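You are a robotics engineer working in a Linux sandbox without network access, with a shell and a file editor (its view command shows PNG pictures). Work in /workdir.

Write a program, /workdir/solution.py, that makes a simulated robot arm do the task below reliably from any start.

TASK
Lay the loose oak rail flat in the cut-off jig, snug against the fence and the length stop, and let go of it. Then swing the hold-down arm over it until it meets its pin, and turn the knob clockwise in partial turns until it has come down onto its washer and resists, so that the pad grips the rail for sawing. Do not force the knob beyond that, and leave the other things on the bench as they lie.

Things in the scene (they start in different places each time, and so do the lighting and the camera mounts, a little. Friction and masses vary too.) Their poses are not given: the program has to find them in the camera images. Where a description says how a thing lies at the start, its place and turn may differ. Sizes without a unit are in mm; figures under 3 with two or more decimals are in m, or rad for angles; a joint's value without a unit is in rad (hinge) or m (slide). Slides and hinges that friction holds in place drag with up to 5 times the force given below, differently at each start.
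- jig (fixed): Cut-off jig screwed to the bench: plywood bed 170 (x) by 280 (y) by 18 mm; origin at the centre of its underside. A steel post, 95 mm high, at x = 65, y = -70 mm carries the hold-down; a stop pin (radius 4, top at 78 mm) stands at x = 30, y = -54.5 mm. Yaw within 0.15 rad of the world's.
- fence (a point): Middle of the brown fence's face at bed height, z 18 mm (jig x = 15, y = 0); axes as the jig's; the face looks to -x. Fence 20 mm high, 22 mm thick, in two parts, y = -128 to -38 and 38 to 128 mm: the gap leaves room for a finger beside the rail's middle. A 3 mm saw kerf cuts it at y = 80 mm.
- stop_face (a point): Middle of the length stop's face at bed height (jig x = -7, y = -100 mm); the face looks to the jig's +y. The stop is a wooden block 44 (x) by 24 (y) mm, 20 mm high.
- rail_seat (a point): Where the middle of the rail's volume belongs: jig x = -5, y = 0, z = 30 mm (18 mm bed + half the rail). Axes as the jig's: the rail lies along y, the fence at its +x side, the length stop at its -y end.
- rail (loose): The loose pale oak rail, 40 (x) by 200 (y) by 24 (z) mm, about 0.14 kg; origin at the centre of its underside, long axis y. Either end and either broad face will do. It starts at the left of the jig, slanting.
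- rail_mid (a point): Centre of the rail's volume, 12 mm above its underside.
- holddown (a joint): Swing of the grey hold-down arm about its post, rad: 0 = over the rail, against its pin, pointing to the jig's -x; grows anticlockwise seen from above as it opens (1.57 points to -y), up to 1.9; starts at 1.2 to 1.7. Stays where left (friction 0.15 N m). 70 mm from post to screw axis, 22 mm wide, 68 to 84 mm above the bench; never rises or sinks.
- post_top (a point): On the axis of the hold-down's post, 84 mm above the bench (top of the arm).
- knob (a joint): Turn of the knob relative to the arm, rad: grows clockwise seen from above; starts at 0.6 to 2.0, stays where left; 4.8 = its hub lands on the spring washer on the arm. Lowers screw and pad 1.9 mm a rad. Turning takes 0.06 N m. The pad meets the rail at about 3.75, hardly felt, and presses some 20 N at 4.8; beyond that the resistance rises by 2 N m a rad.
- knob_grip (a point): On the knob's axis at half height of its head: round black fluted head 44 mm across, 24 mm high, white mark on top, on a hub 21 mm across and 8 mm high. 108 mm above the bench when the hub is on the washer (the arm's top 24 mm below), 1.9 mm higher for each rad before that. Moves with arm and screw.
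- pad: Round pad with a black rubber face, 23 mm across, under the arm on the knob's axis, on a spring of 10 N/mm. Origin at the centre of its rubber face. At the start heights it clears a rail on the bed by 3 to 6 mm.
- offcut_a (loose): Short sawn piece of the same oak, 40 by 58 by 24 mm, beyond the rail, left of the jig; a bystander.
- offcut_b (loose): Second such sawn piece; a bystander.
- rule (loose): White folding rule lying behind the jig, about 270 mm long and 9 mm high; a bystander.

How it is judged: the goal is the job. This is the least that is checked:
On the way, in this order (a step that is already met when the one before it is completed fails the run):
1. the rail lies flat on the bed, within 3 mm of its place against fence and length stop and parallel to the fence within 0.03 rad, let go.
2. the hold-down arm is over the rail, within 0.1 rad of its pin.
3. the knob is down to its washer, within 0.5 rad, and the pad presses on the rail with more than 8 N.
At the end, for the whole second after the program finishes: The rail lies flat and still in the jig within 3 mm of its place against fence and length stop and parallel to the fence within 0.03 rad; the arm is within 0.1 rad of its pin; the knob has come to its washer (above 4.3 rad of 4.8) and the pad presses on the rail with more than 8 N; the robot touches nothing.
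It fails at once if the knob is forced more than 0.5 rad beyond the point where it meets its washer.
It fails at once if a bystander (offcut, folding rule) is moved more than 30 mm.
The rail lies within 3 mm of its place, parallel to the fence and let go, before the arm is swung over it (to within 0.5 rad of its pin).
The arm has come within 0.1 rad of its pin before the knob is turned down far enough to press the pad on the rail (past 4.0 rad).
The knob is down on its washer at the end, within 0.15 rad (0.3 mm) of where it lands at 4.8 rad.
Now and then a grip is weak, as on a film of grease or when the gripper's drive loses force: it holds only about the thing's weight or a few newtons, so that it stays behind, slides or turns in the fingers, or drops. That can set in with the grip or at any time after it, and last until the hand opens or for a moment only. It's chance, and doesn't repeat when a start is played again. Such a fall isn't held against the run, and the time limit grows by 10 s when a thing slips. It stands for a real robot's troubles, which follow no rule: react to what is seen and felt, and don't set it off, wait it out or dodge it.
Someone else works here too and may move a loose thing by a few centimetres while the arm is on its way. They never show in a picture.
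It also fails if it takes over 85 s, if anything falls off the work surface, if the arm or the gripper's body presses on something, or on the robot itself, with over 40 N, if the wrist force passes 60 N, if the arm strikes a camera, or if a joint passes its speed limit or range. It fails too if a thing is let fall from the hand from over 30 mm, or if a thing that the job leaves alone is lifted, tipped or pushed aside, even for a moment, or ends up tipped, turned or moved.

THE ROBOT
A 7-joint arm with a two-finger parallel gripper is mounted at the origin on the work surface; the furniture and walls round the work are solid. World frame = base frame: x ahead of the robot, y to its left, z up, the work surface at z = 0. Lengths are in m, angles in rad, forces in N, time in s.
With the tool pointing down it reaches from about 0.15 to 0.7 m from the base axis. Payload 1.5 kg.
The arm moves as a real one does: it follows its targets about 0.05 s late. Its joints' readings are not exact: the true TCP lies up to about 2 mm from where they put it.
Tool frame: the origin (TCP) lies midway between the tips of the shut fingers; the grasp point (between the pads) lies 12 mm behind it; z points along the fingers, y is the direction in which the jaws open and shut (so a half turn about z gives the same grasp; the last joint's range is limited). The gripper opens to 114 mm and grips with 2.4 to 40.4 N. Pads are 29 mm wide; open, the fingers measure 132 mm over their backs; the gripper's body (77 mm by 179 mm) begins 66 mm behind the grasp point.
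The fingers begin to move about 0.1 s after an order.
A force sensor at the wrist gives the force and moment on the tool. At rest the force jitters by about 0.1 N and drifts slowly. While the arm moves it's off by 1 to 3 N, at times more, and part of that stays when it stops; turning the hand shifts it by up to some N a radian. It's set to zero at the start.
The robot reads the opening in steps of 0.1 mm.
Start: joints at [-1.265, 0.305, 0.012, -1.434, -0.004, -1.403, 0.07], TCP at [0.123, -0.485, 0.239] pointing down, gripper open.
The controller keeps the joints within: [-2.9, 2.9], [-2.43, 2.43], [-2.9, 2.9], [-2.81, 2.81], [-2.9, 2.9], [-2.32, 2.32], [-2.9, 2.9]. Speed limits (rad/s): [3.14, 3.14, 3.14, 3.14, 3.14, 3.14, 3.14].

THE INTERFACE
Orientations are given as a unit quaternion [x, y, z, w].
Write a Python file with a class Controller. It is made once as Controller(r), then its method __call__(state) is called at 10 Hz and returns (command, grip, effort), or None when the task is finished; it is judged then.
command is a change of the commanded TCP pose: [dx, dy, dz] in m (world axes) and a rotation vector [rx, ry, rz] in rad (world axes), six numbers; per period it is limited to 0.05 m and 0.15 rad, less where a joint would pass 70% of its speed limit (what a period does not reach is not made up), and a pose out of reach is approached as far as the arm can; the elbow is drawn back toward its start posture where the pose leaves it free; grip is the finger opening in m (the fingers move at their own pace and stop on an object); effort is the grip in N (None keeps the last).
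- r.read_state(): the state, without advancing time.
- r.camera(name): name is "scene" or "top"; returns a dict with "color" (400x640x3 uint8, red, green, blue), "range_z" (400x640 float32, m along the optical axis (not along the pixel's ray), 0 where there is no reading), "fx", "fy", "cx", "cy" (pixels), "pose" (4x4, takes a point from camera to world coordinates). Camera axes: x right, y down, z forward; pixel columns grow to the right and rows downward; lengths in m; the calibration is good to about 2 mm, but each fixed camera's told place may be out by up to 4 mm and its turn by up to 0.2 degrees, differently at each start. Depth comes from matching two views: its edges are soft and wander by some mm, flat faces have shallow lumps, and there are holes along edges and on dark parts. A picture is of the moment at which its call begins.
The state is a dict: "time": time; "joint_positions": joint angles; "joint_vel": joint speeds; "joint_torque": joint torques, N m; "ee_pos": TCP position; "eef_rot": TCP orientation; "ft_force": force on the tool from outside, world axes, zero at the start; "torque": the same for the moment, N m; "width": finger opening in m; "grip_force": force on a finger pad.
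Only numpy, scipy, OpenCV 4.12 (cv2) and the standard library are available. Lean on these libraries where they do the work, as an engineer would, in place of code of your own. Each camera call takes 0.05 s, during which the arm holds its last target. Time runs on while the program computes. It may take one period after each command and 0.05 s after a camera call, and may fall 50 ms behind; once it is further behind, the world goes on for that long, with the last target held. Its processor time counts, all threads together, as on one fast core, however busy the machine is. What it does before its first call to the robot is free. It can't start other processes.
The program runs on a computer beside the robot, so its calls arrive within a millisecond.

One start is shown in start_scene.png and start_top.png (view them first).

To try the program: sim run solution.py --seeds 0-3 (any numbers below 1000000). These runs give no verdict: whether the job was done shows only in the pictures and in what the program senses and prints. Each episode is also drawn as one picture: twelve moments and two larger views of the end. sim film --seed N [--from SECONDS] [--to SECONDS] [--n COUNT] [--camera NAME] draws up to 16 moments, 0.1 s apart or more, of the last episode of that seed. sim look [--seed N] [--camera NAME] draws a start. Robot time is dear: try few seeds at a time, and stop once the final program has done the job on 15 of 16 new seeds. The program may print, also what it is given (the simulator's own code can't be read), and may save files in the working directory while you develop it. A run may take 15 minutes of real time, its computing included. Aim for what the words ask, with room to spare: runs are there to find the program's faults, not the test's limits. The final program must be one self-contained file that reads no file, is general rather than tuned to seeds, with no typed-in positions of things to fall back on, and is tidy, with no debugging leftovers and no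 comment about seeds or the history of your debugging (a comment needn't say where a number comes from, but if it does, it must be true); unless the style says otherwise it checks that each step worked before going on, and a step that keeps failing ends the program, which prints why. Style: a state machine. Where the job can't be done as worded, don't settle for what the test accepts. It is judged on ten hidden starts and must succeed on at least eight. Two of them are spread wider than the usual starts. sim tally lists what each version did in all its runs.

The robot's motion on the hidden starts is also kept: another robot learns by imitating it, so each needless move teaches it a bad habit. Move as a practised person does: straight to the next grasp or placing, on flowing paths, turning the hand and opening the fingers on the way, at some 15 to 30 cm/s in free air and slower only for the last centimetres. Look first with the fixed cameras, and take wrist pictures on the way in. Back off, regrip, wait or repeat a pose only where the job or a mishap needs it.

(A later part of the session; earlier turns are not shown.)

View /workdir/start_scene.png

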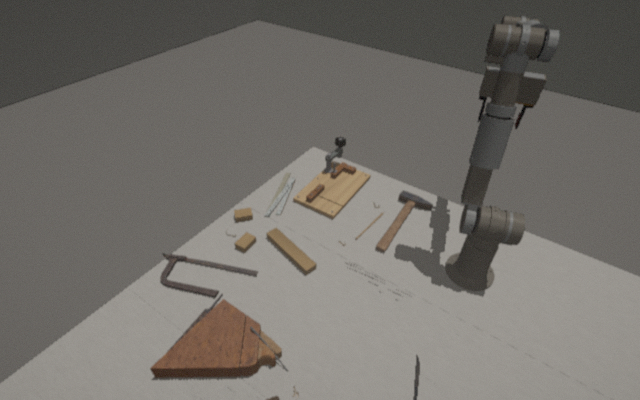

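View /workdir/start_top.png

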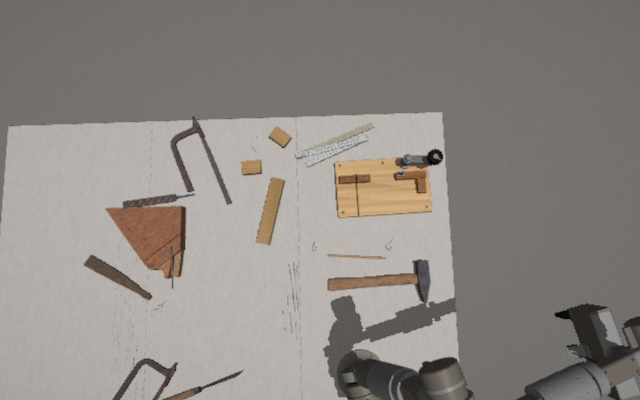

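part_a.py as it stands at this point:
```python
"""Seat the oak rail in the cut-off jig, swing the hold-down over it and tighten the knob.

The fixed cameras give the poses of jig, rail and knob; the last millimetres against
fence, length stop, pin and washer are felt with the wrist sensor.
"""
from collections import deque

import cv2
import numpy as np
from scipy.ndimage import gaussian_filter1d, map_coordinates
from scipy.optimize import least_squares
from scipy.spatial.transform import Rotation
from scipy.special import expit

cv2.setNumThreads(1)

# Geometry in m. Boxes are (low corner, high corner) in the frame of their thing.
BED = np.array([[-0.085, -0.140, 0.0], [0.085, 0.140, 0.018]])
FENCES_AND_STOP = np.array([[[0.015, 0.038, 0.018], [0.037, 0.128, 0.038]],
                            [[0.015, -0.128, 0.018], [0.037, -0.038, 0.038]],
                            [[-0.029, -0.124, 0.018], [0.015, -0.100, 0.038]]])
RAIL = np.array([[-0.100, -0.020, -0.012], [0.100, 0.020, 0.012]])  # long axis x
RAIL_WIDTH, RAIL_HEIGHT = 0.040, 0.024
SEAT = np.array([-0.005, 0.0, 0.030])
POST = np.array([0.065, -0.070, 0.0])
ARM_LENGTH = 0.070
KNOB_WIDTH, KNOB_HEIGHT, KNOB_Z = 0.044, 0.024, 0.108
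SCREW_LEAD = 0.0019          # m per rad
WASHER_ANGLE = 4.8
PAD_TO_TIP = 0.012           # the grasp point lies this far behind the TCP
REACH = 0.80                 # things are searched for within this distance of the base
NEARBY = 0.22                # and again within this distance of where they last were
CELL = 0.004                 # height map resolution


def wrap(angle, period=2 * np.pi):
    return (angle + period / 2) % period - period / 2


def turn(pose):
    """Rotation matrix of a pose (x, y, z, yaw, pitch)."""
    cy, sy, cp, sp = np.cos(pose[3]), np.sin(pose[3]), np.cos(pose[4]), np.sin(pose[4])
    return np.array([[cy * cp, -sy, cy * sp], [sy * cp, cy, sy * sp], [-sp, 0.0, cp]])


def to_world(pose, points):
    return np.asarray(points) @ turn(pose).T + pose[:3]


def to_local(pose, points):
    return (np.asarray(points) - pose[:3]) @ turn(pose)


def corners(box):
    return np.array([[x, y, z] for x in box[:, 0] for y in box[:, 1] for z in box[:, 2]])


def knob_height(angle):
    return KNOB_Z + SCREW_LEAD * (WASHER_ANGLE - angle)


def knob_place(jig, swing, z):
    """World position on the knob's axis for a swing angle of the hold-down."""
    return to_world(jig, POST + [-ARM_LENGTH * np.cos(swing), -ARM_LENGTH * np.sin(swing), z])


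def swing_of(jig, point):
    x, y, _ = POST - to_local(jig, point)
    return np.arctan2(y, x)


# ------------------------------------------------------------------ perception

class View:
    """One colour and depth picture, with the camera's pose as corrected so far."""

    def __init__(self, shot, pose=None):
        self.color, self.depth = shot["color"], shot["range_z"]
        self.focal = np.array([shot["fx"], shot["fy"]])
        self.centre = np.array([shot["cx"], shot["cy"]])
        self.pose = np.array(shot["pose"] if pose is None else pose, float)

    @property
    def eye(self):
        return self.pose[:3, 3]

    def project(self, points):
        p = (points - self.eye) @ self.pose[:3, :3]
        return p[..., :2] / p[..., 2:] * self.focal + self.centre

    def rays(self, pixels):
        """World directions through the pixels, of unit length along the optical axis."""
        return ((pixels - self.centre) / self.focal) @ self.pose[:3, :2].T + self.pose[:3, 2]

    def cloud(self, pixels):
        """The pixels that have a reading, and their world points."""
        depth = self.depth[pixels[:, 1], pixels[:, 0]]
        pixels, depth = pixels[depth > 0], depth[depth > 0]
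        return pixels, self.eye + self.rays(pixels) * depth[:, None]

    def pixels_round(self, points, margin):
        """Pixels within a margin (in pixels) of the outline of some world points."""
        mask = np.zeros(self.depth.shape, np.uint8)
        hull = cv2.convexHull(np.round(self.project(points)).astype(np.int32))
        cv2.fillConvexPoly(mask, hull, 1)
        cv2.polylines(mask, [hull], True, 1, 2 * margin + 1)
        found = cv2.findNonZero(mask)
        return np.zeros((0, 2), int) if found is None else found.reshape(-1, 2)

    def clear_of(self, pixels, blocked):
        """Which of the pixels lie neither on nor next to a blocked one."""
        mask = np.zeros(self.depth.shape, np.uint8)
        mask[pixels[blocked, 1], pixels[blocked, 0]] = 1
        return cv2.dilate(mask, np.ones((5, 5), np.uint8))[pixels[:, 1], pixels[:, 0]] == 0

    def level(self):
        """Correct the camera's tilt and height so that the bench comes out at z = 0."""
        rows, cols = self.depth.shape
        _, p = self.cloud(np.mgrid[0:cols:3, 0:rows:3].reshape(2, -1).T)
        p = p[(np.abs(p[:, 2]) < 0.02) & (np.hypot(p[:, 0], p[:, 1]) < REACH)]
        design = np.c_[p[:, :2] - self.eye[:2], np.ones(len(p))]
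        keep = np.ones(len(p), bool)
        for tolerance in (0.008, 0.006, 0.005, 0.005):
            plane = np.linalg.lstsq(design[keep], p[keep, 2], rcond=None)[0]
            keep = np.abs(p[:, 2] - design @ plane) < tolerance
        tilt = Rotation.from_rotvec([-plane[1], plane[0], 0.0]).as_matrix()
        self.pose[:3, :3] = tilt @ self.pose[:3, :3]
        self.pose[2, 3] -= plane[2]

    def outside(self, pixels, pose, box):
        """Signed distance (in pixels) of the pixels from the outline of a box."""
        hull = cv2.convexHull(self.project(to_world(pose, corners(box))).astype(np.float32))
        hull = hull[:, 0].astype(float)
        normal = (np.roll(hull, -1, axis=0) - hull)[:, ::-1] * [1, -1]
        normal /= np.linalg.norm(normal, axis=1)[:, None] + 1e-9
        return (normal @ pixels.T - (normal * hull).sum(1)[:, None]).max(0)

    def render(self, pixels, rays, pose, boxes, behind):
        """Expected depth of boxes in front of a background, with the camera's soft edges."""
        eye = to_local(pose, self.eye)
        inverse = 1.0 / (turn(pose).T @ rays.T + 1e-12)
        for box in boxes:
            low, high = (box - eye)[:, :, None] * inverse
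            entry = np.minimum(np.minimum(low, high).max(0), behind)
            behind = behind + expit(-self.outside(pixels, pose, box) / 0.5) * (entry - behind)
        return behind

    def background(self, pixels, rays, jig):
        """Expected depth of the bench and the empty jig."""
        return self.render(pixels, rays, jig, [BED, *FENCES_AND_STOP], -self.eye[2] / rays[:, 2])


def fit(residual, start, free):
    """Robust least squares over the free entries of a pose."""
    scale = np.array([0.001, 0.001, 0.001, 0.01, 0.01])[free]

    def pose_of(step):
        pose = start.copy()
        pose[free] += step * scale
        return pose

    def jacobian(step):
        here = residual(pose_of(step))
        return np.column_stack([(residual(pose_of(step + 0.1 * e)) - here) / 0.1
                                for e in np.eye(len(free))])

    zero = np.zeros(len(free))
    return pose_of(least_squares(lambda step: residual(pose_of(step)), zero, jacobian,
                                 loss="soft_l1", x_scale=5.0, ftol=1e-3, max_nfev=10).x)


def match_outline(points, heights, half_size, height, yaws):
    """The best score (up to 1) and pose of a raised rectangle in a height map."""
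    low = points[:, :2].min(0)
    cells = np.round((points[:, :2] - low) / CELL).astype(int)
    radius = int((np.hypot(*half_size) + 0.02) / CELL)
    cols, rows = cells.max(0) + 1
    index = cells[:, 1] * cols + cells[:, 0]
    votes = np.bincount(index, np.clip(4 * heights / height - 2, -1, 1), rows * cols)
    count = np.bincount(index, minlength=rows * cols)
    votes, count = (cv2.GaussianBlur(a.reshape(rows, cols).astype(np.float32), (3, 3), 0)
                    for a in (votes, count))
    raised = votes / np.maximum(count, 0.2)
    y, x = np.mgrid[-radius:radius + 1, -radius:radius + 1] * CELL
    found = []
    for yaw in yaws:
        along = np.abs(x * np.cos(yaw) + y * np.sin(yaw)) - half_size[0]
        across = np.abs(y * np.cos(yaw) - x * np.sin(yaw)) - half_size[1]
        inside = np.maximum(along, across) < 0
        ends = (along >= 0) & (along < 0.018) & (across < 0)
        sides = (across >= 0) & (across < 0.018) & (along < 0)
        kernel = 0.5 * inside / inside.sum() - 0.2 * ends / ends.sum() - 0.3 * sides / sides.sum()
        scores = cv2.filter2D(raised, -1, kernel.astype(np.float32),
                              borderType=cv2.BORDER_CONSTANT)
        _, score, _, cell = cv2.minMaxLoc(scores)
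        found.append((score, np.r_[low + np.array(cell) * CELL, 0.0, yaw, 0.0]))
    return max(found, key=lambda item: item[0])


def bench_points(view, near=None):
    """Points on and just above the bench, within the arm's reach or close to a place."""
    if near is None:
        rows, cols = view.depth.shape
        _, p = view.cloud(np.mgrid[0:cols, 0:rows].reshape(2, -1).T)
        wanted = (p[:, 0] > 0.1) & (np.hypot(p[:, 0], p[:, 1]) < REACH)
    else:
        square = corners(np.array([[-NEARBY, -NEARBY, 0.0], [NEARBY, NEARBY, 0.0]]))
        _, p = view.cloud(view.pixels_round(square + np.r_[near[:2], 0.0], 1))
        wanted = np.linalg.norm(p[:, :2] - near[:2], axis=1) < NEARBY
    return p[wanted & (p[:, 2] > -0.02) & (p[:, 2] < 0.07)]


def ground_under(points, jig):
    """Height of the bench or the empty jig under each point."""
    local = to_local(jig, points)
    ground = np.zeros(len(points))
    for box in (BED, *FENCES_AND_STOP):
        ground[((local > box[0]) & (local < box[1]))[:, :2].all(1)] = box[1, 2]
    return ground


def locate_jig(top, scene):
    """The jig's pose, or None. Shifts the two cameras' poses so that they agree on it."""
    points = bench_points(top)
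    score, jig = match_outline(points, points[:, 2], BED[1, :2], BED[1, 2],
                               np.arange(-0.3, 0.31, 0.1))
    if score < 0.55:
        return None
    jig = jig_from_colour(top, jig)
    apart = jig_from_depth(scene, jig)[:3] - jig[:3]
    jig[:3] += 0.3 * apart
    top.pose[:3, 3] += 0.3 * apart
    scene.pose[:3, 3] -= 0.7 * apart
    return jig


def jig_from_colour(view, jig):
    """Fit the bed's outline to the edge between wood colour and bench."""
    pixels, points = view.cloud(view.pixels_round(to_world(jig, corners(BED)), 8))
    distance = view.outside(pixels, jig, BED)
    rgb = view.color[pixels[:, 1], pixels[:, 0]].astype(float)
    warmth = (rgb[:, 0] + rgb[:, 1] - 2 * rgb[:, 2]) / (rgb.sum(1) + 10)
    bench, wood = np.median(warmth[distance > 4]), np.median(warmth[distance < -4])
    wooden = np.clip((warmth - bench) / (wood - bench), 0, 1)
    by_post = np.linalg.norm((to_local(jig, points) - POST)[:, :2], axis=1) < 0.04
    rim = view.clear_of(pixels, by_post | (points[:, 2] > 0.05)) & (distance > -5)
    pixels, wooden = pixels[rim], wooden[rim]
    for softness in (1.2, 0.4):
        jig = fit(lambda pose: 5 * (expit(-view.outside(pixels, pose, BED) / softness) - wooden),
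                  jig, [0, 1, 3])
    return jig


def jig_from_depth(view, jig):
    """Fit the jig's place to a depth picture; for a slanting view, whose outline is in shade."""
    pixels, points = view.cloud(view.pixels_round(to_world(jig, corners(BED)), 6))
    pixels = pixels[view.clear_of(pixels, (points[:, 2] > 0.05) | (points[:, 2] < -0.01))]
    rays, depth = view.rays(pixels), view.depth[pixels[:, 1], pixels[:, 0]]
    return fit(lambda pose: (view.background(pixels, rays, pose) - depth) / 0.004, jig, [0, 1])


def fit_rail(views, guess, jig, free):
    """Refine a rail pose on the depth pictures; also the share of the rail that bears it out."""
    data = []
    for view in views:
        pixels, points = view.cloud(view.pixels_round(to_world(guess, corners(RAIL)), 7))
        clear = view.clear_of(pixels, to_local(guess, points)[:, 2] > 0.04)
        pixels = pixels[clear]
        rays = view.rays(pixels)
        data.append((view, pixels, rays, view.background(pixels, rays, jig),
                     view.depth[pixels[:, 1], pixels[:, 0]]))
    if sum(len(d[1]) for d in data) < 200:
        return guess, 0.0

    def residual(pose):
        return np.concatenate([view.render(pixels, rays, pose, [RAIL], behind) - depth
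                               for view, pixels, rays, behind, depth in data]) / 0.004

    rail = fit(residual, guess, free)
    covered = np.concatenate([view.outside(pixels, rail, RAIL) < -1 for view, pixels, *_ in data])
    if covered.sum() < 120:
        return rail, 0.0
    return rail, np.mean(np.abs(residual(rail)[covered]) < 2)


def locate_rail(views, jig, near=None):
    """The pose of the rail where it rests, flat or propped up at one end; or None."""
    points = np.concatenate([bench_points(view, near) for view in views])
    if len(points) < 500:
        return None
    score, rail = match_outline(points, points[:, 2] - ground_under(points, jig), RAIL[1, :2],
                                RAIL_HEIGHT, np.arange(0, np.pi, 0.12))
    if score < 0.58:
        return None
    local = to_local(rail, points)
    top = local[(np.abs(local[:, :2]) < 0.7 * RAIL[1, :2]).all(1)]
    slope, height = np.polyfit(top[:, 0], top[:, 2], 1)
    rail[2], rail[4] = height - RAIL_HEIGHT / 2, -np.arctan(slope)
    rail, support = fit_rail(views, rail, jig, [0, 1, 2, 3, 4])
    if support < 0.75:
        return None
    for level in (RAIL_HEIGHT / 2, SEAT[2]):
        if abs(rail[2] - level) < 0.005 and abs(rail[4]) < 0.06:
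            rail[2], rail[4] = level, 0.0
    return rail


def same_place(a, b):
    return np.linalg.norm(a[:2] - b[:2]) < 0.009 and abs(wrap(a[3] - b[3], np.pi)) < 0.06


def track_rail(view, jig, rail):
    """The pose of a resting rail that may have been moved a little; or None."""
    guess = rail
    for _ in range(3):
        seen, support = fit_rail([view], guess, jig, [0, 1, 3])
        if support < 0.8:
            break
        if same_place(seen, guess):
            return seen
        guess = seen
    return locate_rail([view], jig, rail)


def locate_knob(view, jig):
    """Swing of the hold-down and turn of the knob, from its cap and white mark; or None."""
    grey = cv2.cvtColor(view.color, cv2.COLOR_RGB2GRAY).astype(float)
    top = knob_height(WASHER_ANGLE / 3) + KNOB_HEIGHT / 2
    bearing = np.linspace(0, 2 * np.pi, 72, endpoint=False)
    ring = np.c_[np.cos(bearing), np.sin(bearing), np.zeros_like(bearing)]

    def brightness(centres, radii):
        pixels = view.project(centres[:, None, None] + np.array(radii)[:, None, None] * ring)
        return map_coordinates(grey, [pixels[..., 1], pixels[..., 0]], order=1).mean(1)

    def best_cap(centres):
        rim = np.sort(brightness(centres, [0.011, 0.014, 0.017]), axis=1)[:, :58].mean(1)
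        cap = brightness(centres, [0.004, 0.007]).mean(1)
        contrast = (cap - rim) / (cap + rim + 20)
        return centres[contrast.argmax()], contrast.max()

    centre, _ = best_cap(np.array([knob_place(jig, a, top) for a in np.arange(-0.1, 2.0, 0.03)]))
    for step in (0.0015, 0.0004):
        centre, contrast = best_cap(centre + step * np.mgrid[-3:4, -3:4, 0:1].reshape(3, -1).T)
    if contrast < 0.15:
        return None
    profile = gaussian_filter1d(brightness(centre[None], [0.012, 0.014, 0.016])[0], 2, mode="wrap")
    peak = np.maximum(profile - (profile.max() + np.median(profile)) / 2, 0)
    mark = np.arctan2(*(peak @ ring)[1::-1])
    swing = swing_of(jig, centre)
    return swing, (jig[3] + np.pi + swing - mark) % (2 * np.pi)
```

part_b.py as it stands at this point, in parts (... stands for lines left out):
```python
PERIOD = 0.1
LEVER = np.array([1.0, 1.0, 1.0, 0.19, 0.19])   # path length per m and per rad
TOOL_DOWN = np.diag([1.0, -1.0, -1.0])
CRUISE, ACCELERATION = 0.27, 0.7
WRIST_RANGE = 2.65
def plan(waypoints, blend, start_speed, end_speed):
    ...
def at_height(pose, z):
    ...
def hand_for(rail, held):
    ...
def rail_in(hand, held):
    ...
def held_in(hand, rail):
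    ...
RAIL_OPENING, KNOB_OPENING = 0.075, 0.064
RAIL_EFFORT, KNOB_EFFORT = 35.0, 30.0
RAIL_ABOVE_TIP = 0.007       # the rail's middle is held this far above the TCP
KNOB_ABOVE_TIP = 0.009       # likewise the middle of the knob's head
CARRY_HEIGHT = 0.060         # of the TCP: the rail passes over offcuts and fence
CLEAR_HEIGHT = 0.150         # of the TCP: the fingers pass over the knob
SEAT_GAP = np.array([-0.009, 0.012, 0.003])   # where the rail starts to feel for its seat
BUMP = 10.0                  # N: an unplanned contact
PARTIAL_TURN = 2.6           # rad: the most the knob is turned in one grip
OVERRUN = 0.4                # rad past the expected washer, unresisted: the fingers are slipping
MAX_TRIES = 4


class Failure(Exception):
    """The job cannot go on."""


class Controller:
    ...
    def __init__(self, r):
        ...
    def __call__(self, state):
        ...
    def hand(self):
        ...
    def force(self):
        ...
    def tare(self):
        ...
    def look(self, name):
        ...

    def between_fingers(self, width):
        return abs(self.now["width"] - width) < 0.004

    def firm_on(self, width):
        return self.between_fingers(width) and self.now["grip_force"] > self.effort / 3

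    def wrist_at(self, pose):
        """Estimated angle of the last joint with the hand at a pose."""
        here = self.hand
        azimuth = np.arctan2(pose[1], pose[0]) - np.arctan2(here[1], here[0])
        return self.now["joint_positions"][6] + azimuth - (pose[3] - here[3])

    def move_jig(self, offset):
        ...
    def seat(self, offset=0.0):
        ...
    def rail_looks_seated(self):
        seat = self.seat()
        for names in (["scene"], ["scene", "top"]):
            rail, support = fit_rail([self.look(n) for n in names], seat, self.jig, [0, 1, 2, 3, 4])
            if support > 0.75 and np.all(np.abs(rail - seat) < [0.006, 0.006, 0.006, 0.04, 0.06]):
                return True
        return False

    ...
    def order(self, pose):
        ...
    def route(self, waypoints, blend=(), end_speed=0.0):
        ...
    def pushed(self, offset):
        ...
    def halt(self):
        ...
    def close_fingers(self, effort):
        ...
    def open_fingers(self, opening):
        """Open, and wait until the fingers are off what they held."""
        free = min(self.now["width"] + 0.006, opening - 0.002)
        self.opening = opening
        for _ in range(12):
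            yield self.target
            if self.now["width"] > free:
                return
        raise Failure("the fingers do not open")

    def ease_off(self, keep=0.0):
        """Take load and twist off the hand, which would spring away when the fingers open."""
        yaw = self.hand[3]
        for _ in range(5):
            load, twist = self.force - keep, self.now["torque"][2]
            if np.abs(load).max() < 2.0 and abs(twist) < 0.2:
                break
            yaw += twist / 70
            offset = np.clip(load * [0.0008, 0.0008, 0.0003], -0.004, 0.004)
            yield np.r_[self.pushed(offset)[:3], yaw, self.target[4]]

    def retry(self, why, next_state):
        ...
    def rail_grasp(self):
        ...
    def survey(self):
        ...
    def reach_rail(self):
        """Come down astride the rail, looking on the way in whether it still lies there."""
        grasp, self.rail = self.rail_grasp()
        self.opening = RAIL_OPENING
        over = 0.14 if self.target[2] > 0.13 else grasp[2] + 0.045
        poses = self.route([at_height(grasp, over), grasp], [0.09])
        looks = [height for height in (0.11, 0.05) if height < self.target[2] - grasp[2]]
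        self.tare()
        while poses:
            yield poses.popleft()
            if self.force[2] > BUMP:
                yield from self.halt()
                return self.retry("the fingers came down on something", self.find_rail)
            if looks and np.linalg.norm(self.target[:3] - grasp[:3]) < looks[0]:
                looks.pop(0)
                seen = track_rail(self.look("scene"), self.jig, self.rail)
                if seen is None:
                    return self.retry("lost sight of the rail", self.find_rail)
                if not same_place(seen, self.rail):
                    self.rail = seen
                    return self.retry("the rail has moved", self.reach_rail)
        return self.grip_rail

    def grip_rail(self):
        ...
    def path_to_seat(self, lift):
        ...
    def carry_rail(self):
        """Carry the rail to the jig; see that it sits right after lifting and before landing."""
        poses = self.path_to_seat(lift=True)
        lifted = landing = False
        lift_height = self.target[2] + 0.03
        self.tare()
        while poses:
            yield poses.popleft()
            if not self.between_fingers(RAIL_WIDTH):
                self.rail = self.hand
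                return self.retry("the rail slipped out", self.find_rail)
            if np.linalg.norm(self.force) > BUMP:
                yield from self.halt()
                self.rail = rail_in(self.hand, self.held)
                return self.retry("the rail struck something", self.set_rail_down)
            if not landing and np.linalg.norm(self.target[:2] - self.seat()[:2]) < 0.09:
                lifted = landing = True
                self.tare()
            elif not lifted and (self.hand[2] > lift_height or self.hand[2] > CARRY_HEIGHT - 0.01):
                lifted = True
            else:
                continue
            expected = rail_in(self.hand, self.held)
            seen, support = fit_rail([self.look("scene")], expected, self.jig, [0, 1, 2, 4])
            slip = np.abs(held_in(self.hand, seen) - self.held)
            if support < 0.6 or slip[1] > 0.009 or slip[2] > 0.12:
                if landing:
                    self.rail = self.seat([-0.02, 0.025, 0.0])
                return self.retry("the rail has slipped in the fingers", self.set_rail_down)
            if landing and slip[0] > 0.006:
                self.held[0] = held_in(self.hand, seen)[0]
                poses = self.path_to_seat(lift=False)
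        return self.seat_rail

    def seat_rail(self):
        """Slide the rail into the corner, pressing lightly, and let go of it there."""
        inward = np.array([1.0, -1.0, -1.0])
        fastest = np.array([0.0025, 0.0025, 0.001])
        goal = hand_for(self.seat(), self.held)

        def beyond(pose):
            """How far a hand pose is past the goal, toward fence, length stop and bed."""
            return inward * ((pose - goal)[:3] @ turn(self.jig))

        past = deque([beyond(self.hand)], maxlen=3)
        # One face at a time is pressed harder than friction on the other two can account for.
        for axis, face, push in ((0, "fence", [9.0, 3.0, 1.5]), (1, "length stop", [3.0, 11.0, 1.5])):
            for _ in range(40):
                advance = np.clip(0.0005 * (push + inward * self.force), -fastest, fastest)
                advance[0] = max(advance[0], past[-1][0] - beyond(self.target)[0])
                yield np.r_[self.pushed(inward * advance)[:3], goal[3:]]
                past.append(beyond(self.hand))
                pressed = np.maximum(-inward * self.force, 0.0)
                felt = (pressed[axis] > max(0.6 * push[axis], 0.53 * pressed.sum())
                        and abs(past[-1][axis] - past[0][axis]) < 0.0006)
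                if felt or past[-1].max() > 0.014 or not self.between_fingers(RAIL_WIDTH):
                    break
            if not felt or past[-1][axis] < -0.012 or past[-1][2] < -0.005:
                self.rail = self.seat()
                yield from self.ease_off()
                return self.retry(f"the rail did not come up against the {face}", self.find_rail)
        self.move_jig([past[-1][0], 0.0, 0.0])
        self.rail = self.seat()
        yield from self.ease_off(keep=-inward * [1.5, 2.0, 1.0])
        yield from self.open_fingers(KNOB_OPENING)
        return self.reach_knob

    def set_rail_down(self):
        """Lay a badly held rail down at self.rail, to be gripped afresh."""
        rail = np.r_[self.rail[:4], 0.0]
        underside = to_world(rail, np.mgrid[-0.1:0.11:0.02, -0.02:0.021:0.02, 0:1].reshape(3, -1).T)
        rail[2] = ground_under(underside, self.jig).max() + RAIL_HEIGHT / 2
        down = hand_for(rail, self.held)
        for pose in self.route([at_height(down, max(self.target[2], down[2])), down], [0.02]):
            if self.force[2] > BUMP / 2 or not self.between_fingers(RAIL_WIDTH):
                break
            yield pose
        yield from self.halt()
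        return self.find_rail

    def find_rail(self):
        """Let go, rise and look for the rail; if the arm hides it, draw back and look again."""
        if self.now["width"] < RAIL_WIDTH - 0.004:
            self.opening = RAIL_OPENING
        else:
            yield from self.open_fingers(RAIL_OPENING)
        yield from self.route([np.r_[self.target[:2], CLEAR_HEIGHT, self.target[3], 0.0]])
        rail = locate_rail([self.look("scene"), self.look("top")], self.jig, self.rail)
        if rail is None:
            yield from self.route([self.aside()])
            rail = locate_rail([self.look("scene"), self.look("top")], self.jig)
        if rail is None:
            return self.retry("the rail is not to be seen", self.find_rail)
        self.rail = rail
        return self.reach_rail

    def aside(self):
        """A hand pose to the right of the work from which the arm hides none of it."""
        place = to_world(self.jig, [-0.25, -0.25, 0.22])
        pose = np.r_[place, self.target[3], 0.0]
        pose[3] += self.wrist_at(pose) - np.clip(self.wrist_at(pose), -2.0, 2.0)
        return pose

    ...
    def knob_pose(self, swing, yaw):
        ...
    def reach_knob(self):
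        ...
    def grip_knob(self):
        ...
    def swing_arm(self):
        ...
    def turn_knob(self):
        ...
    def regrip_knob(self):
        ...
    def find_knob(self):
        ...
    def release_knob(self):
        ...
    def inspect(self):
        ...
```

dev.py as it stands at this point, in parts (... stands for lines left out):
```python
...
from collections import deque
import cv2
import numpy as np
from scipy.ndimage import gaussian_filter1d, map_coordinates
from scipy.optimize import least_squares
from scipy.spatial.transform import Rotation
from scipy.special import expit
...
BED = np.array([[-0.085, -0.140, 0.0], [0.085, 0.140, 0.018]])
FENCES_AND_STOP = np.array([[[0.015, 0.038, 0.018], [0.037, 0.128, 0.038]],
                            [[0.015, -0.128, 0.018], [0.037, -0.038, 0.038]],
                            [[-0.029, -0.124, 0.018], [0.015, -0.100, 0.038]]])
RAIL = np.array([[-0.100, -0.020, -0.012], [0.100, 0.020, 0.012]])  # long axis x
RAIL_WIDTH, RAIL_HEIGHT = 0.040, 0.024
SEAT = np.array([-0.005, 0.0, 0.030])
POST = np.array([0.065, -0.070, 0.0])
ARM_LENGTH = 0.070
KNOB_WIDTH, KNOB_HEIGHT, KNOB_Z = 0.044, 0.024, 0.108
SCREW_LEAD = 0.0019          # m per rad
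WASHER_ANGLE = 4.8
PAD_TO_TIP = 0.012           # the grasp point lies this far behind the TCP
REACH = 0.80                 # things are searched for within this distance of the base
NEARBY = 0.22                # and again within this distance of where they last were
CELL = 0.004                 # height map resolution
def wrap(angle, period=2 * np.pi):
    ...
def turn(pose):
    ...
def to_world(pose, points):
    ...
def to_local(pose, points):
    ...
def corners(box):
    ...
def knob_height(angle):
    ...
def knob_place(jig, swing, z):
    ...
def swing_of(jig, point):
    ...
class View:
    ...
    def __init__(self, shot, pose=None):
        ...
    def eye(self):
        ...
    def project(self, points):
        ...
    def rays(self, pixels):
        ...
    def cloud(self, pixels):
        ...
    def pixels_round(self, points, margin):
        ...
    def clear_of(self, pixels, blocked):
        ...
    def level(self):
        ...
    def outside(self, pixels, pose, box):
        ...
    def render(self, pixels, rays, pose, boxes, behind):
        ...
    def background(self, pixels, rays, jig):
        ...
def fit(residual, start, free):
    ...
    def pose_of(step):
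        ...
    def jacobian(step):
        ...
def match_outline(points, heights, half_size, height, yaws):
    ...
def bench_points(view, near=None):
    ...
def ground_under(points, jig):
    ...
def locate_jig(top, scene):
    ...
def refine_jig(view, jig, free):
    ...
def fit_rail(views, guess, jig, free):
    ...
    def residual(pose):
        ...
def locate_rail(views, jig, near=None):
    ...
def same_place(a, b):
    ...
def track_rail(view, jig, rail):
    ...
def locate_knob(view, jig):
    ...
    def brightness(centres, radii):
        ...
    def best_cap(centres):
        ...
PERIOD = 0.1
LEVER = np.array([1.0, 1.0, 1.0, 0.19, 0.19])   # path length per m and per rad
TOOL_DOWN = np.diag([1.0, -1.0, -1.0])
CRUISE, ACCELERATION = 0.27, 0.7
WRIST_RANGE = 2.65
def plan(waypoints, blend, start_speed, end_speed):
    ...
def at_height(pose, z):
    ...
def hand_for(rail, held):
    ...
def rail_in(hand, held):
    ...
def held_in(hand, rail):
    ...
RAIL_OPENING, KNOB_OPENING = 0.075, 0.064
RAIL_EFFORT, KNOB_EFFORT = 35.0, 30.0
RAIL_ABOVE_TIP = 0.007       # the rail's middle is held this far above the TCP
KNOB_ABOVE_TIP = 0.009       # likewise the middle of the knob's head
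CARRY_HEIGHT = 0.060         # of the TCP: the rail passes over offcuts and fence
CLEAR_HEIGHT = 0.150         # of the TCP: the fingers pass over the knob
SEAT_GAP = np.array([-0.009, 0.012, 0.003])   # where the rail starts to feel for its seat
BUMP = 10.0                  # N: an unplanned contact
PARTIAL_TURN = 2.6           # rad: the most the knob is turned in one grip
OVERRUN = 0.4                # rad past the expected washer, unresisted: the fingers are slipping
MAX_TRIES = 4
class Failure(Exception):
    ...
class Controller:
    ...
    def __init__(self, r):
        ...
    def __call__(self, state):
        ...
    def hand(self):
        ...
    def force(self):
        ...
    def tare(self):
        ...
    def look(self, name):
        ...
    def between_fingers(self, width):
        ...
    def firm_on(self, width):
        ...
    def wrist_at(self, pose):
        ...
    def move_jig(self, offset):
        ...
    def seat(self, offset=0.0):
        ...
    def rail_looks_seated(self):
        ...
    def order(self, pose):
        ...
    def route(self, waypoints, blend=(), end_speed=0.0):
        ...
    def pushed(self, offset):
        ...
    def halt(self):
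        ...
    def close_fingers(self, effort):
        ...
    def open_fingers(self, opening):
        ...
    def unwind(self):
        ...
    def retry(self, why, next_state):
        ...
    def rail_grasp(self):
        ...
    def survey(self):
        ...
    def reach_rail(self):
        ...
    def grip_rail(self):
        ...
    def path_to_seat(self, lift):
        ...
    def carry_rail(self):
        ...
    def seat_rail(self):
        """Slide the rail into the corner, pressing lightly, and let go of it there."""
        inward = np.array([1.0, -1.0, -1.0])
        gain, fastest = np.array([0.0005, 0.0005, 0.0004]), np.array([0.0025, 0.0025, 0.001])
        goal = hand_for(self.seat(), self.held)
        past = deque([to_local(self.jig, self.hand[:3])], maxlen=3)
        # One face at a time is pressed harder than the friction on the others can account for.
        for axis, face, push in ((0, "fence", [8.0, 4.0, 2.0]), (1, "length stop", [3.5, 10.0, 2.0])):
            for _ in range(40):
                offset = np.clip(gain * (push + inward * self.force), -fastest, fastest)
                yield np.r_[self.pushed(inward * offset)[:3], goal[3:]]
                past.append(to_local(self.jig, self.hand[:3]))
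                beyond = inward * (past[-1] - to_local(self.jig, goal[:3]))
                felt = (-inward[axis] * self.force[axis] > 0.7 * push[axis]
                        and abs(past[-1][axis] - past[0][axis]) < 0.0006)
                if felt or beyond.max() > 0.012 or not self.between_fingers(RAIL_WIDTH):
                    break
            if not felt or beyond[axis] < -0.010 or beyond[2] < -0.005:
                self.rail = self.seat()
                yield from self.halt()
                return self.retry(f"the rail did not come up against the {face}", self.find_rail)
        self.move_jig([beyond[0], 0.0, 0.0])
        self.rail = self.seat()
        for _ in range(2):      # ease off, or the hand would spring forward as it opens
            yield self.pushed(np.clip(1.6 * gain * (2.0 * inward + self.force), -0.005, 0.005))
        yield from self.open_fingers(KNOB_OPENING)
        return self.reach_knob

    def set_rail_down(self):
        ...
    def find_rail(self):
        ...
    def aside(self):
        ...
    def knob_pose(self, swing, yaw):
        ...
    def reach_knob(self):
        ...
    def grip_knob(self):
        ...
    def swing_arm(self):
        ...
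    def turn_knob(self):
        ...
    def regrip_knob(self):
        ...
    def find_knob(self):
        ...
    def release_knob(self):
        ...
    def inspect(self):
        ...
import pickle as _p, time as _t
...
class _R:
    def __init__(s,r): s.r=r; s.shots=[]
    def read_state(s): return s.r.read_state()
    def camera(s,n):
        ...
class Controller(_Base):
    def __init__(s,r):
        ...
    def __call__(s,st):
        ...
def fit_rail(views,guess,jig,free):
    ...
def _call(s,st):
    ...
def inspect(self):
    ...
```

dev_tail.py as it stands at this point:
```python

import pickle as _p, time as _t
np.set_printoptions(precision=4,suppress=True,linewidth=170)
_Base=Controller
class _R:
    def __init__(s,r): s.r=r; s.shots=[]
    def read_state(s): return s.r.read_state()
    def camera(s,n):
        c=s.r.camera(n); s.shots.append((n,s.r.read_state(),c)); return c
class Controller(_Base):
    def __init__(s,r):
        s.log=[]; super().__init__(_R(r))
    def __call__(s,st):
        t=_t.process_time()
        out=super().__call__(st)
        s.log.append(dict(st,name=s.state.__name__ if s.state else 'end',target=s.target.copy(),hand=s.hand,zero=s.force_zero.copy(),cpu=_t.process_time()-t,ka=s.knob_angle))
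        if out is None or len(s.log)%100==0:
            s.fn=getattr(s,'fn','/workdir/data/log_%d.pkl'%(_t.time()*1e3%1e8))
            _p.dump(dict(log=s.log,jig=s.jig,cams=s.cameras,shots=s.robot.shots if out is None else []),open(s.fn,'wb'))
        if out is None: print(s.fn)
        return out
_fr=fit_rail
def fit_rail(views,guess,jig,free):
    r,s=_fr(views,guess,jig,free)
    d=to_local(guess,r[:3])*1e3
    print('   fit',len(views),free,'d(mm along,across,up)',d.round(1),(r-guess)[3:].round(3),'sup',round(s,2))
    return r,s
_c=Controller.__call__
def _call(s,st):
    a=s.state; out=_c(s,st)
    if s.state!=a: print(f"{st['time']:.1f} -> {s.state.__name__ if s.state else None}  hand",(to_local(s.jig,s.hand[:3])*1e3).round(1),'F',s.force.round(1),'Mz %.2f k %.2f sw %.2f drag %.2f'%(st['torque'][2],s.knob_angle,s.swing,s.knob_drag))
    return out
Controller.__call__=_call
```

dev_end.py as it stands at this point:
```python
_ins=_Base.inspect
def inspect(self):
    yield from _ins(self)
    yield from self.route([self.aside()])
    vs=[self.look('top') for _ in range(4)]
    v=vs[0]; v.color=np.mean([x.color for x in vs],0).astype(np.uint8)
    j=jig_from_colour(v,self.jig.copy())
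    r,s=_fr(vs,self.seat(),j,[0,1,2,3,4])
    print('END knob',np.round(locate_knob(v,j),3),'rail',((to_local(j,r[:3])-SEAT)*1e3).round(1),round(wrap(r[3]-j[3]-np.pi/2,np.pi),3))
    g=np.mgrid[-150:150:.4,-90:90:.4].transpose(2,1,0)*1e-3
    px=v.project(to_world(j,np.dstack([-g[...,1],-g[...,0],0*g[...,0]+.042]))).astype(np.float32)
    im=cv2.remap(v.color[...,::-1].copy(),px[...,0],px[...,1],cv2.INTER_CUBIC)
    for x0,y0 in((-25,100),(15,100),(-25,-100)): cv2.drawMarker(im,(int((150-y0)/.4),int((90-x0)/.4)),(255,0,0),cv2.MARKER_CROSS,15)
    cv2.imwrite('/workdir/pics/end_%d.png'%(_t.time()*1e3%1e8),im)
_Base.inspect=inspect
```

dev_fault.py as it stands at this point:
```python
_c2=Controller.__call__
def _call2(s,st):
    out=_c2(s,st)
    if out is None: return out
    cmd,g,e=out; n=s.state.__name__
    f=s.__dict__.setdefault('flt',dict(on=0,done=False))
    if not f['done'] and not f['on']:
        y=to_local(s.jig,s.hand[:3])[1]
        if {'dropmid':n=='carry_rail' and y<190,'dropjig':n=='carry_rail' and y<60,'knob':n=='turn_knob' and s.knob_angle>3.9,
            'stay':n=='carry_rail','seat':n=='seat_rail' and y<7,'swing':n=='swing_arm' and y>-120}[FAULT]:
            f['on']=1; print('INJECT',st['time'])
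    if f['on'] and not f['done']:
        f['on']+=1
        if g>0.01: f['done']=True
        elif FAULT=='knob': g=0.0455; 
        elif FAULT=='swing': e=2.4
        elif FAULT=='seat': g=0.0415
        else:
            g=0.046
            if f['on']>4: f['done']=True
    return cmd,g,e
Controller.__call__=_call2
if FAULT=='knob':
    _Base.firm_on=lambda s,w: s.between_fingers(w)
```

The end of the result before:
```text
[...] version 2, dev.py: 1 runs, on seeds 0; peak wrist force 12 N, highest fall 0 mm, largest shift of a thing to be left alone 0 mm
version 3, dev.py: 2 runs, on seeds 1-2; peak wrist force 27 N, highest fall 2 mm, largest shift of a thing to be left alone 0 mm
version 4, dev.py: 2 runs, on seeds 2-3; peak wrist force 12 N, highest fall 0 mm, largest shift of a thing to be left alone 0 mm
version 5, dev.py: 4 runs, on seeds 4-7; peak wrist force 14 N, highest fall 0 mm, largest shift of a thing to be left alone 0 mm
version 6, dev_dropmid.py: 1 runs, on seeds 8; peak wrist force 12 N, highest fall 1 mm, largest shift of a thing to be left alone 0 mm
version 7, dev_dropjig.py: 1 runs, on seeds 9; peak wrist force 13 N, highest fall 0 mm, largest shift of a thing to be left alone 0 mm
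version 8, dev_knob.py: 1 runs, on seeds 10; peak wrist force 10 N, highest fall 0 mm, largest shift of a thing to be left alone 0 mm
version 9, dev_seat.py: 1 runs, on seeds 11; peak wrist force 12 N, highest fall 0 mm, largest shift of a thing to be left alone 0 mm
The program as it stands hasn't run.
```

```bash
cd /workdir; python3 - <<'E'
s=open('part_a.py').read()
def rep(a,b):
    global s
    assert s.count(a)==1,a
    s=s.replace(a,b)
rep('''    rail, support = fit_rail(views, rail, jig, [0, 1, 2, 3, 4])
    if support < 0.75:
        return None
    for level in (RAIL_HEIGHT / 2, SEAT[2]):
        if abs(rail[2] - level) < 0.005 and abs(rail[4]) < 0.06:
            rail[2], rail[4] = level, 0.0
    return rail
''','''    rail, support = fit_rail(views, rail, jig)
    return flattened(rail) if support > 0.75 else None
''')
rep("def locate_rail(",'''def flattened(rail):
    """A rail seen to lie nearly flat on the bench or the bed does lie flat on it."""
    for level in (RAIL_HEIGHT / 2, SEAT[2]):
        if abs(rail[2] - level) < 0.005 and abs(rail[4]) < 0.06:
            return np.r_[rail[:2], level, rail[3], 0.0]
    return rail


def laid_down(rail, jig):
    """The rail lowered, level, until it meets the bench or the jig."""
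    rail = np.r_[rail[:4], 0.0]
    underside = np.mgrid[-0.09:0.1:0.02, -0.015:0.02:0.015, 0:1].reshape(3, -1).T
    rail[2] = ground_under(to_world(rail, underside), jig).max() + RAIL_HEIGHT / 2
    return rail


def locate_rail(''')
rep("def fit_rail(views, guess, jig, free):","def fit_rail(views, guess, jig):")
rep("rail = fit(residual, guess, free)","rail = fit(residual, guess, [0, 1, 2, 3, 4])")
rep("fit_rail([view], guess, jig, [0, 1, 3])","fit_rail([view], guess, jig)")
rep("            return seen\n","            return flattened(seen)\n")
open('part_a.py','w').write(s)
s=open('part_b.py').read()
rep("seat, self.jig, [0, 1, 2, 3, 4])","seat, self.jig)")
rep("expected, self.jig, [0, 1, 2, 4])","expected, self.jig)")
rep("MAX_TRIES = 4","MAX_TRIES = 5")
rep('''        for _ in range(5):
            load, twist = self.force - keep, self.now["torque"][2]
            if np.abs(load).max() < 2.0 and abs(twist) < 0.2:
                break
            yaw += twist / 70
''','''        for periods in range(8):
            load, twist = self.force - keep, self.now["torque"][2]
            if abs(twist) > 0.3:
                yaw += twist / 70
            elif periods >= 3 or np.abs(load).max() < 2.0:
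                break
''')
rep("        fastest = np.array([0.0025, 0.0025, 0.001])","        gain, fastest = np.array([0.0005, 0.0005, 0.0003]), np.array([0.0025, 0.0025, 0.001])")
rep("np.clip(0.0005 * (push","np.clip(gain * (push")
rep("past[-1].max() > 0.014 or not self.between_fingers(RAIL_WIDTH)","past[-1].max() > 0.014 or not self.firm_on(RAIL_WIDTH)")
rep("past[-1][2] < -0.005","past[-1][2] < -0.009")
rep('''        over = 0.14 if self.target[2] > 0.13 else grasp[2] + 0.045
        poses = self.route([at_height(grasp, over), grasp], [0.09])
''','''        if self.astride(self.rail):
            poses = self.route([grasp])
        else:
            over = 0.14 if self.target[2] > 0.13 else grasp[2] + 0.045
            poses = self.route([at_height(grasp, over), grasp], [0.09])
''')
rep('''    def wrist_at(''','''    def astride(self, rail):
        """Whether the open fingers are on either side of the rail, or straight above that."""
        along, across, _ = to_local(self.target, rail[:3])
        skew = wrap(rail[3] - self.target[3], np.pi)
        return abs(along) < 0.035 and abs(across) < 0.008 and abs(skew) < 0.2

    def wrist_at(''')
rep('''                self.rail = self.hand
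''','''                self.rail = laid_down(self.hand, self.jig)
''')
rep('''                self.rail = rail_in(self.hand, self.held)
''','''                self.rail = laid_down(rail_in(self.hand, self.held), self.jig)
''')
i=s.index("        rail = np.r_[self.rail[:4], 0.0]");j=s.index("        for pose in self.route([at_height(down")
s=s[:i]+"        down = hand_for(self.rail, self.held)\n"+s[j:]
i=s.index("    def find_rail(");j=s.index("    def aside(")
s=s[:i]+'''    def find_rail(self):
        """Let go and look for the rail: from here, then from above it, then from aside."""
        yield from self.open_fingers(RAIL_OPENING)
        rail = track_rail(self.look("scene"), self.jig, self.rail)
        if rail is None or not self.astride(rail):
            yield from self.route([np.r_[self.target[:2], CLEAR_HEIGHT, self.target[3], 0.0]])
            rail = locate_rail([self.look("scene"), self.look("top")], self.jig, self.rail)
        if rail is None:
            yield from self.route([self.aside()])
            rail = locate_rail([self.look("scene"), self.look("top")], self.jig)
        if rail is None:
            return self.retry("the rail is not to be seen", self.find_rail)
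        self.rail = rail
        return self.reach_rail

'''+s[j:]
rep('''        free = min(self.now["width"] + 0.006, opening - 0.002)
''','''        free = min(max(self.now["width"], RAIL_WIDTH) + 0.006, opening - 0.002)
''')
open('part_b.py','w').write(s)
E
sed -i 's/def fit_rail(views,guess,jig,free)/def fit_rail(views,guess,jig)/; s/_fr(views,guess,jig,free)/_fr(views,guess,jig)/; s/len(views),free,/len(views),/' dev_tail.py; sed -i 's/,j,\[0,1,2,3,4\])/,j)/' dev_end.py
sed -i 's/s.hand\[:3\])\[1\]$/s.hand[:3])[1]*1e3/' dev_fault.py
run(){ (cat part_a.py part_b.py dev_tail.py dev_end.py; echo "FAULT='$1'"; cat dev_fault.py) > dev_$1.py; sim run dev_$1.py --seeds $2 | grep -v -e '-> re[gl]' -e '-> grip_k' -e '-> turn'; }
run dropmid 12; run dropjig 13; run swing 14; run seat 15
```

```text
seed 12: ran (35.49 s, 0.34 s of it while the program computed)
  peaks (forces smoothed over 0.04 s; joint_speed as a share of its limit): {'wrist_N': 15.04, 'joint_speed': 0.46}
  printed:
       fit 1 d(mm along,across,up) [-0.3  3.3 -0.4] [-0.042  0.014] sup 0.98
    0.0 -> reach_rail  hand [-420.7 -500.9  238.3] F [0. 0. 0.] Mz 0.01 k 1.89 sw 1.40 drag 0.00
       fit 1 d(mm along,across,up) [-2.  -0.5 -0.4] [0.004 0.006] sup 0.99
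       fit 1 d(mm along,across,up) [-1.6 -0.5 -0.4] [0.007 0.004] sup 0.99
    4.9 -> grip_rail  hand [-310.7  390.5    7.2] F [ 0.   0.2 -0. ] Mz 0.00 k 1.89 sw 1.40 drag 0.00
    5.4 -> carry_rail  hand [-312.3  390.1    5. ] F [ 0.1 -0.2 -0.5] Mz -0.00 k 1.89 sw 1.40 drag 0.00
       fit 1 d(mm along,across,up) [-0.8  2.2  1.5] [ 0.017 -0.011] sup 0.96
    INJECT 7.2667
    7.5 s, carry_rail: the rail slipped out
    7.5 -> find_rail  hand [-118.4  144.4   61.1] F [0.5 0.7 0.9] Mz 0.00 k 1.89 sw 1.40 drag 0.00
       fit 1 d(mm along,across,up) [  2.4  -6.5 -17.7] [-0.114  0.004] sup 0.97
       fit 1 d(mm along,across,up) [ 0.2  0.  -0.2] [-0.001  0.003] sup 0.98
       fit 2 d(mm along,across,up) [ 0.8  2.4 -0.2] [ 0.038 -0.011] sup 0.97
    8.6 -> reach_rail  hand [-113.   136.9  148.7] F [-0.2 -0.1 -0. ] Mz 0.01 k 1.89 sw 1.40 drag 0.00
       fit 1 d(mm along,across,up) [ 1.4  0.1 -0.1] [-0.025 -0.005] sup 0.97
       fit 1 d(mm along,across,up) [-0.1 -0.4 -0.8] [-0.018  0.002] sup 0.98
    9.9 -> grip_rail  hand [-127.1  161.1    7. ] F [-0.3 -0.4  0.1] Mz 0.01 k 1.89 sw 1.40 drag 0.00
    10.4 -> carry_rail  hand [-126.4  160.1    5.1] F [-0.  -0.   0.3] Mz -0.01 k 1.89 sw 1.40 drag 0.00
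       fit 1 d(mm along,across,up) [-0.1 -0.7 -0.1] [-0.006 -0.006] sup 0.87
       fit 1 d(mm along,across,up) [ 3.3 -3.2  2.7] [-0.047 -0.063] sup 0.79
    12.1 -> seat_rail  hand [-14.8  31.8  27.6] F [-0.  -0.6  0.2] Mz 0.00 k 1.89 sw 1.40 drag 0.00
    13.4 -> reach_knob  hand [-2.  14.  28.9] F [ 0.1 -0.8  1.1] Mz 0.01 k 1.89 sw 1.40 drag 0.00
       fit 1 d(mm along,across,up) [-1.1  4.1 -0.4] [0.024 0.007] sup 0.99
    17.1 -> swing_arm  hand [  57.7 -135.9  104.5] F [ 7.5 -1.3 -2.1] Mz -0.00 k 1.89 sw 1.40 drag 0.00
    25.3 s, release_knob: the arm has left its pin
    25.3 -> find_knob  hand [  2.4 -64.5  98.6] F [-1.1  0.1  3.7] Mz 0.09 k 4.79 sw 0.00 drag 0.15
    28.4 -> reach_knob  hand [-58.5 119.6 171.5] F [-0.  -0.4  0.5] Mz -0.00 k 4.74 sw -0.02 drag 0.15
    30.3 -> swing_arm  hand [ -5.4 -70.6  99.5] F [ 0.7 -0.6 -0.1] Mz 0.01 k 4.74 sw -0.02 drag 0.15
    31.3 -> inspect  hand [ -5.1 -67.2  98.7] F [ 0.  -0.2 -0.4] Mz -0.02 k 4.76 sw 0.00 drag 0.15
       fit 1 d(mm along,across,up) [ 0.9 -3.9 -0.1] [ 0.016 -0.021] sup 0.96
    done: the rail is seated, the arm at its pin and the knob on its washer
    END knob [-0.012  4.734] rail [-2.1  0.2 -1. ] -0.005
    /workdir/data/log_14772218.pkl
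    33.9 -> None  hand [-248.6 -246.2  220.4] F [ 0.9 -0.2 -0.2] Mz 0.01 k 4.76 sw 0.00 drag 0.15
seed 12 drawn, picture: /workdir/pics/film_20_12.png
1 run
seed 13: ran (29.91 s, 0.31 s of it while the program computed)
  peaks (forces smoothed over 0.04 s; joint_speed as a share of its limit): {'wrist_N': 10.02, 'joint_speed': 0.45}; upsets: ['rail was moved 32 mm at 2.8 s']
  printed:
       fit 1 d(mm along,across,up) [0.5 1.8 0.1] [0.01  0.015] sup 0.96
    0.0 -> reach_rail  hand [-398.4 -395.4  238.3] F [0. 0. 0.] Mz -0.02 k 0.71 sw 1.44 drag 0.00
       fit 1 d(mm along,across,up) [  9.2 -29.4  -1.1] [ 0.021 -0.007] sup 0.95
       fit 1 d(mm along,across,up) [-0.7 -2.1  0.5] [-0.03  -0.004] sup 0.99
    3.7 s, reach_rail: the rail has moved
       fit 1 d(mm along,across,up) [-0.6 -0.  -0.8] [-0.007 -0.017] sup 0.99
    4.6 -> grip_rail  hand [-68.4 310.3   7.2] F [ 0.3 -0.3  0.3] Mz -0.00 k 0.71 sw 1.44 drag 0.00
    5.1 -> carry_rail  hand [-68.8 311.8   4.6] F [ 0.2  0.  -0.9] Mz 0.01 k 0.71 sw 1.44 drag 0.00
       fit 1 d(mm along,across,up) [2.  1.2 2. ] [ 0.014 -0.066] sup 0.95
       fit 1 d(mm along,across,up) [ 3.5  0.1 -0.1] [0.011 0.   ] sup 0.9
    INJECT 6.9083
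    7.1 s, carry_rail: the rail slipped out
    7.1 -> find_rail  hand [-24.8  23.4  47.1] F [-0.6 -0.3  1.8] Mz -0.01 k 0.71 sw 1.44 drag 0.00
       fit 1 d(mm along,across,up) [ 6.  -9.9 -0.3] [-0.031 -0.008] sup 0.94
       fit 1 d(mm along,across,up) [ 0.  0. -0.] [0. 0.] sup 0.94
       fit 2 d(mm along,across,up) [ 0.3  1.1 -1.1] [0.026 0.002] sup 0.95
    8.4 -> reach_rail  hand [-21.4  22.5 148.6] F [-0.2  0.3 -0.2] Mz -0.02 k 0.71 sw 1.44 drag 0.00
       fit 1 d(mm along,across,up) [ 1.8  1.8 -1.6] [-0.003  0.023] sup 0.98
       fit 1 d(mm along,across,up) [ 0.7  1.  -0.8] [-0.001  0.007] sup 0.97
    9.6 -> grip_rail  hand [-45.5  22.3  25.5] F [-0.  -0.1 -0.1] Mz -0.01 k 0.71 sw 1.44 drag 0.00
    10.1 -> carry_rail  hand [-44.4  22.1  23.3] F [-0.1 -0.  -0.2] Mz -0.00 k 0.71 sw 1.44 drag 0.00
       fit 1 d(mm along,across,up) [ 1.7 -1.5 -0.1] [-0.022 -0.015] sup 0.91
    11.1 -> seat_rail  hand [-14.5  11.5  28.1] F [-0.4  0.1 -1.8] Mz -0.00 k 0.71 sw 1.44 drag 0.00
    12.9 -> reach_knob  hand [-3.4 -5.4 26.5] F [ 0.4 -0.4 -0.1] Mz -0.02 k 0.71 sw 1.44 drag 0.00
       fit 1 d(mm along,across,up) [-0.3 -0.  -0.3] [-0.038  0.002] sup 0.97
    16.6 -> swing_arm  hand [  58.1 -134.3  105.7] F [ 0.7  0.8 -0.7] Mz 0.07 k 0.71 sw 1.44 drag 0.00
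    25.8 -> inspect  hand [ -3.8 -69.9  99.9] F [0.4 0.3 0.6] Mz -0.00 k 4.77 sw 0.00 drag 0.09
       fit 1 d(mm along,across,up) [1.  0.2 0.4] [-0.04  -0.013] sup 0.95
    done: the rail is seated, the arm at its pin and the knob on its washer
    END knob [-0.013  4.767] rail [ 0.2  0.4 -0.5] -0.002
    /workdir/data/log_14811330.pkl
    28.3 -> None  hand [-248.8 -247.1  220.4] F [-0.3 -0.5  0.1] Mz -0.02 k 4.77 sw 0.00 drag 0.09
seed 13 drawn, picture: /workdir/pics/film_21_13.png
1 run
seed 14: ran (30.43 s, 0.33 s of it while the program computed)
  peaks (forces smoothed over 0.04 s; joint_speed as a share of its limit): {'wrist_N': 16.55, 'joint_speed': 0.44}
  printed:
       fit 1 d(mm along,across,up) [-0.3  1.3 -0.2] [-0.009  0.   ] sup 0.98
    0.0 -> reach_rail  hand [-454.6 -348.5  238.3] F [0. 0. 0.] Mz -0.01 k 1.41 sw 1.28 drag 0.00
       fit 1 d(mm along,across,up) [ 3.  -0.4  0.1] [0.018 0.021] sup 0.97
       fit 1 d(mm along,across,up) [ 2.9  0.1 -0.7] [0.023 0.003] sup 0.98
    4.5 -> grip_rail  hand [ -9.1 328.    7.1] F [-0.1  0.2  0.2] Mz -0.00 k 1.41 sw 1.28 drag 0.00
    5.0 -> carry_rail  hand [-11.6 327.2   4.8] F [-0.8 -0.2 -0.4] Mz -0.00 k 1.41 sw 1.28 drag 0.00
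       fit 1 d(mm along,across,up) [4.3 6.3 1.9] [ 0.048 -0.036] sup 0.93
       fit 1 d(mm along,across,up) [0.3 1.1 3.7] [-0.008 -0.056] sup 0.86
    7.4 -> seat_rail  hand [-14.6  15.1  27.4] F [-0.5 -1.2 -0.3] Mz 0.00 k 1.41 sw 1.28 drag 0.00
    9.3 -> reach_knob  hand [-3.1 -7.4 29.1] F [ 0.8 -1.3  2.1] Mz -0.02 k 1.41 sw 1.28 drag 0.00
       fit 1 d(mm along,across,up) [-0.3 -2.8 -0.4] [ 0.007 -0.009] sup 0.95
    12.9 -> swing_arm  hand [  49.3 -133.5  104.8] F [ 2.9 -1.1 -2. ] Mz 0.04 k 1.41 sw 1.28 drag 0.00
    INJECT 13.675
    14.0 s, swing_arm: the knob slipped out
    14.0 -> find_knob  hand [  17.7 -110.3  104.3] F [ 5.9 -4.1 -3. ] Mz 0.11 k 1.41 sw 1.28 drag 0.00
    16.3 -> reach_knob  hand [-58.  123.1 170.4] F [-0.5  0.4 -0.4] Mz -0.01 k 1.47 sw 0.78 drag 0.00
       fit 1 d(mm along,across,up) [ 1.  -2.2 -1.3] [-0.009  0.001] sup 0.95
    18.5 -> swing_arm  hand [  19.8 -119.9  105.8] F [ 5.3 -3.9 -2.5] Mz 0.01 k 1.47 sw 0.78 drag 0.00
    26.3 -> inspect  hand [ -3.4 -69.9 100.2] F [ 0.7 -0.1  0.5] Mz 0.01 k 4.79 sw 0.00 drag 0.10
       fit 1 d(mm along,across,up) [ 0.4  2.9 -1.1] [-0.018 -0.006] sup 0.92
    done: the rail is seated, the arm at its pin and the knob on its washer
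    END knob [-0.018  4.757] rail [ 1.3 -0.3 -1.7] -0.007
    /workdir/data/log_14840217.pkl
    28.8 -> None  hand [-248.9 -248.6  219.9] F [-0.3 -0.2 -0.1] Mz 0.01 k 4.79 sw 0.00 drag 0.10
seed 14 drawn, picture: /workdir/pics/film_22_14.png
1 run
seed 15: ran (28.36 s, 0.31 s of it while the program computed)
  peaks (forces smoothed over 0.04 s; joint_speed as a share of its limit): {'wrist_N': 12.85, 'joint_speed': 0.44}
  printed:
       fit 1 d(mm along,across,up) [ 3.9  0.7 -0.5] [ 0.018 -0.01 ] sup 0.98
    0.0 -> reach_rail  hand [-396.  -422.5  238.3] F [0. 0. 0.] Mz -0.00 k 0.91 sw 1.39 drag 0.00
       fit 1 d(mm along,across,up) [-1.5 -0.3 -0.5] [ 0.003 -0.01 ] sup 0.93
       fit 1 d(mm along,across,up) [ 0.4 -1.3 -1.5] [ 0.    -0.009] sup 0.93
    4.6 -> grip_rail  hand [-113.4  353.8    7. ] F [-0.3  0.1  0. ] Mz 0.01 k 0.91 sw 1.39 drag 0.00
    5.1 -> carry_rail  hand [-114.7  353.4    4.8] F [-0.1 -0.2 -0.1] Mz 0.00 k 0.91 sw 1.39 drag 0.00
       fit 1 d(mm along,across,up) [1.6 1.6 3. ] [ 0.021 -0.062] sup 0.89
       fit 1 d(mm along,across,up) [0.3 2.  1.5] [ 0.014 -0.023] sup 0.93
    7.7 -> seat_rail  hand [-14.8  17.3  27.7] F [-0.   0.1  0.1] Mz -0.00 k 0.91 sw 1.39 drag 0.00
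    INJECT 8.1917
    8.6 s, seat_rail: the rail did not come up against the length stop
    8.6 -> find_rail  hand [-6.7  3.5 23.6] F [-1.2  0.2  0.2] Mz 0.01 k 0.91 sw 1.39 drag 0.00
       fit 1 d(mm along,across,up) [ 0.5 -1.   0.5] [-0.018 -0.049] sup 0.88
    8.8 -> reach_rail  hand [-6.9  2.5 26.4] F [ 2.7 -1.  -0.1] Mz -0.00 k 0.91 sw 1.39 drag 0.00
    9.1 -> grip_rail  hand [-7.1 -0.  26. ] F [ 2.9 -0.8  0. ] Mz 0.00 k 0.91 sw 1.39 drag 0.00
    9.6 -> seat_rail  hand [-7.3 -0.5 23.4] F [-2.2 -0.2  2.6] Mz 0.02 k 0.91 sw 1.39 drag 0.00
    10.8 -> reach_knob  hand [-4.7 -9.5 27.4] F [ 0.5 -0.6  1.2] Mz 0.01 k 0.91 sw 1.39 drag 0.00
       fit 1 d(mm along,across,up) [-0.9 -0.  -0.1] [-0.022 -0.008] sup 0.98
    14.5 -> swing_arm  hand [  53.1 -133.3  105.3] F [ 0.1  1.1 -0.9] Mz 0.04 k 0.91 sw 1.39 drag 0.00
    24.2 -> inspect  hand [ -3.5 -70.5  99.5] F [ 0.5 -0.  -0. ] Mz -0.01 k 4.79 sw 0.00 drag 0.10
       fit 1 d(mm along,across,up) [-0.1  0.2 -1.6] [-0.016  0.002] sup 0.94
    done: the rail is seated, the arm at its pin and the knob on its washer
    END knob [-0.006  4.771] rail [ 0.2  0.9 -2.3] 0.003
    /workdir/data/log_14876284.pkl
    26.7 -> None  hand [-248.4 -246.5  220.4] F [ 0.1  0.1 -0.6] Mz 0.02 k 4.79 sw 0.00 drag 0.10
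seed 15 drawn, picture: /workdir/pics/film_23_15.png
1 run
```

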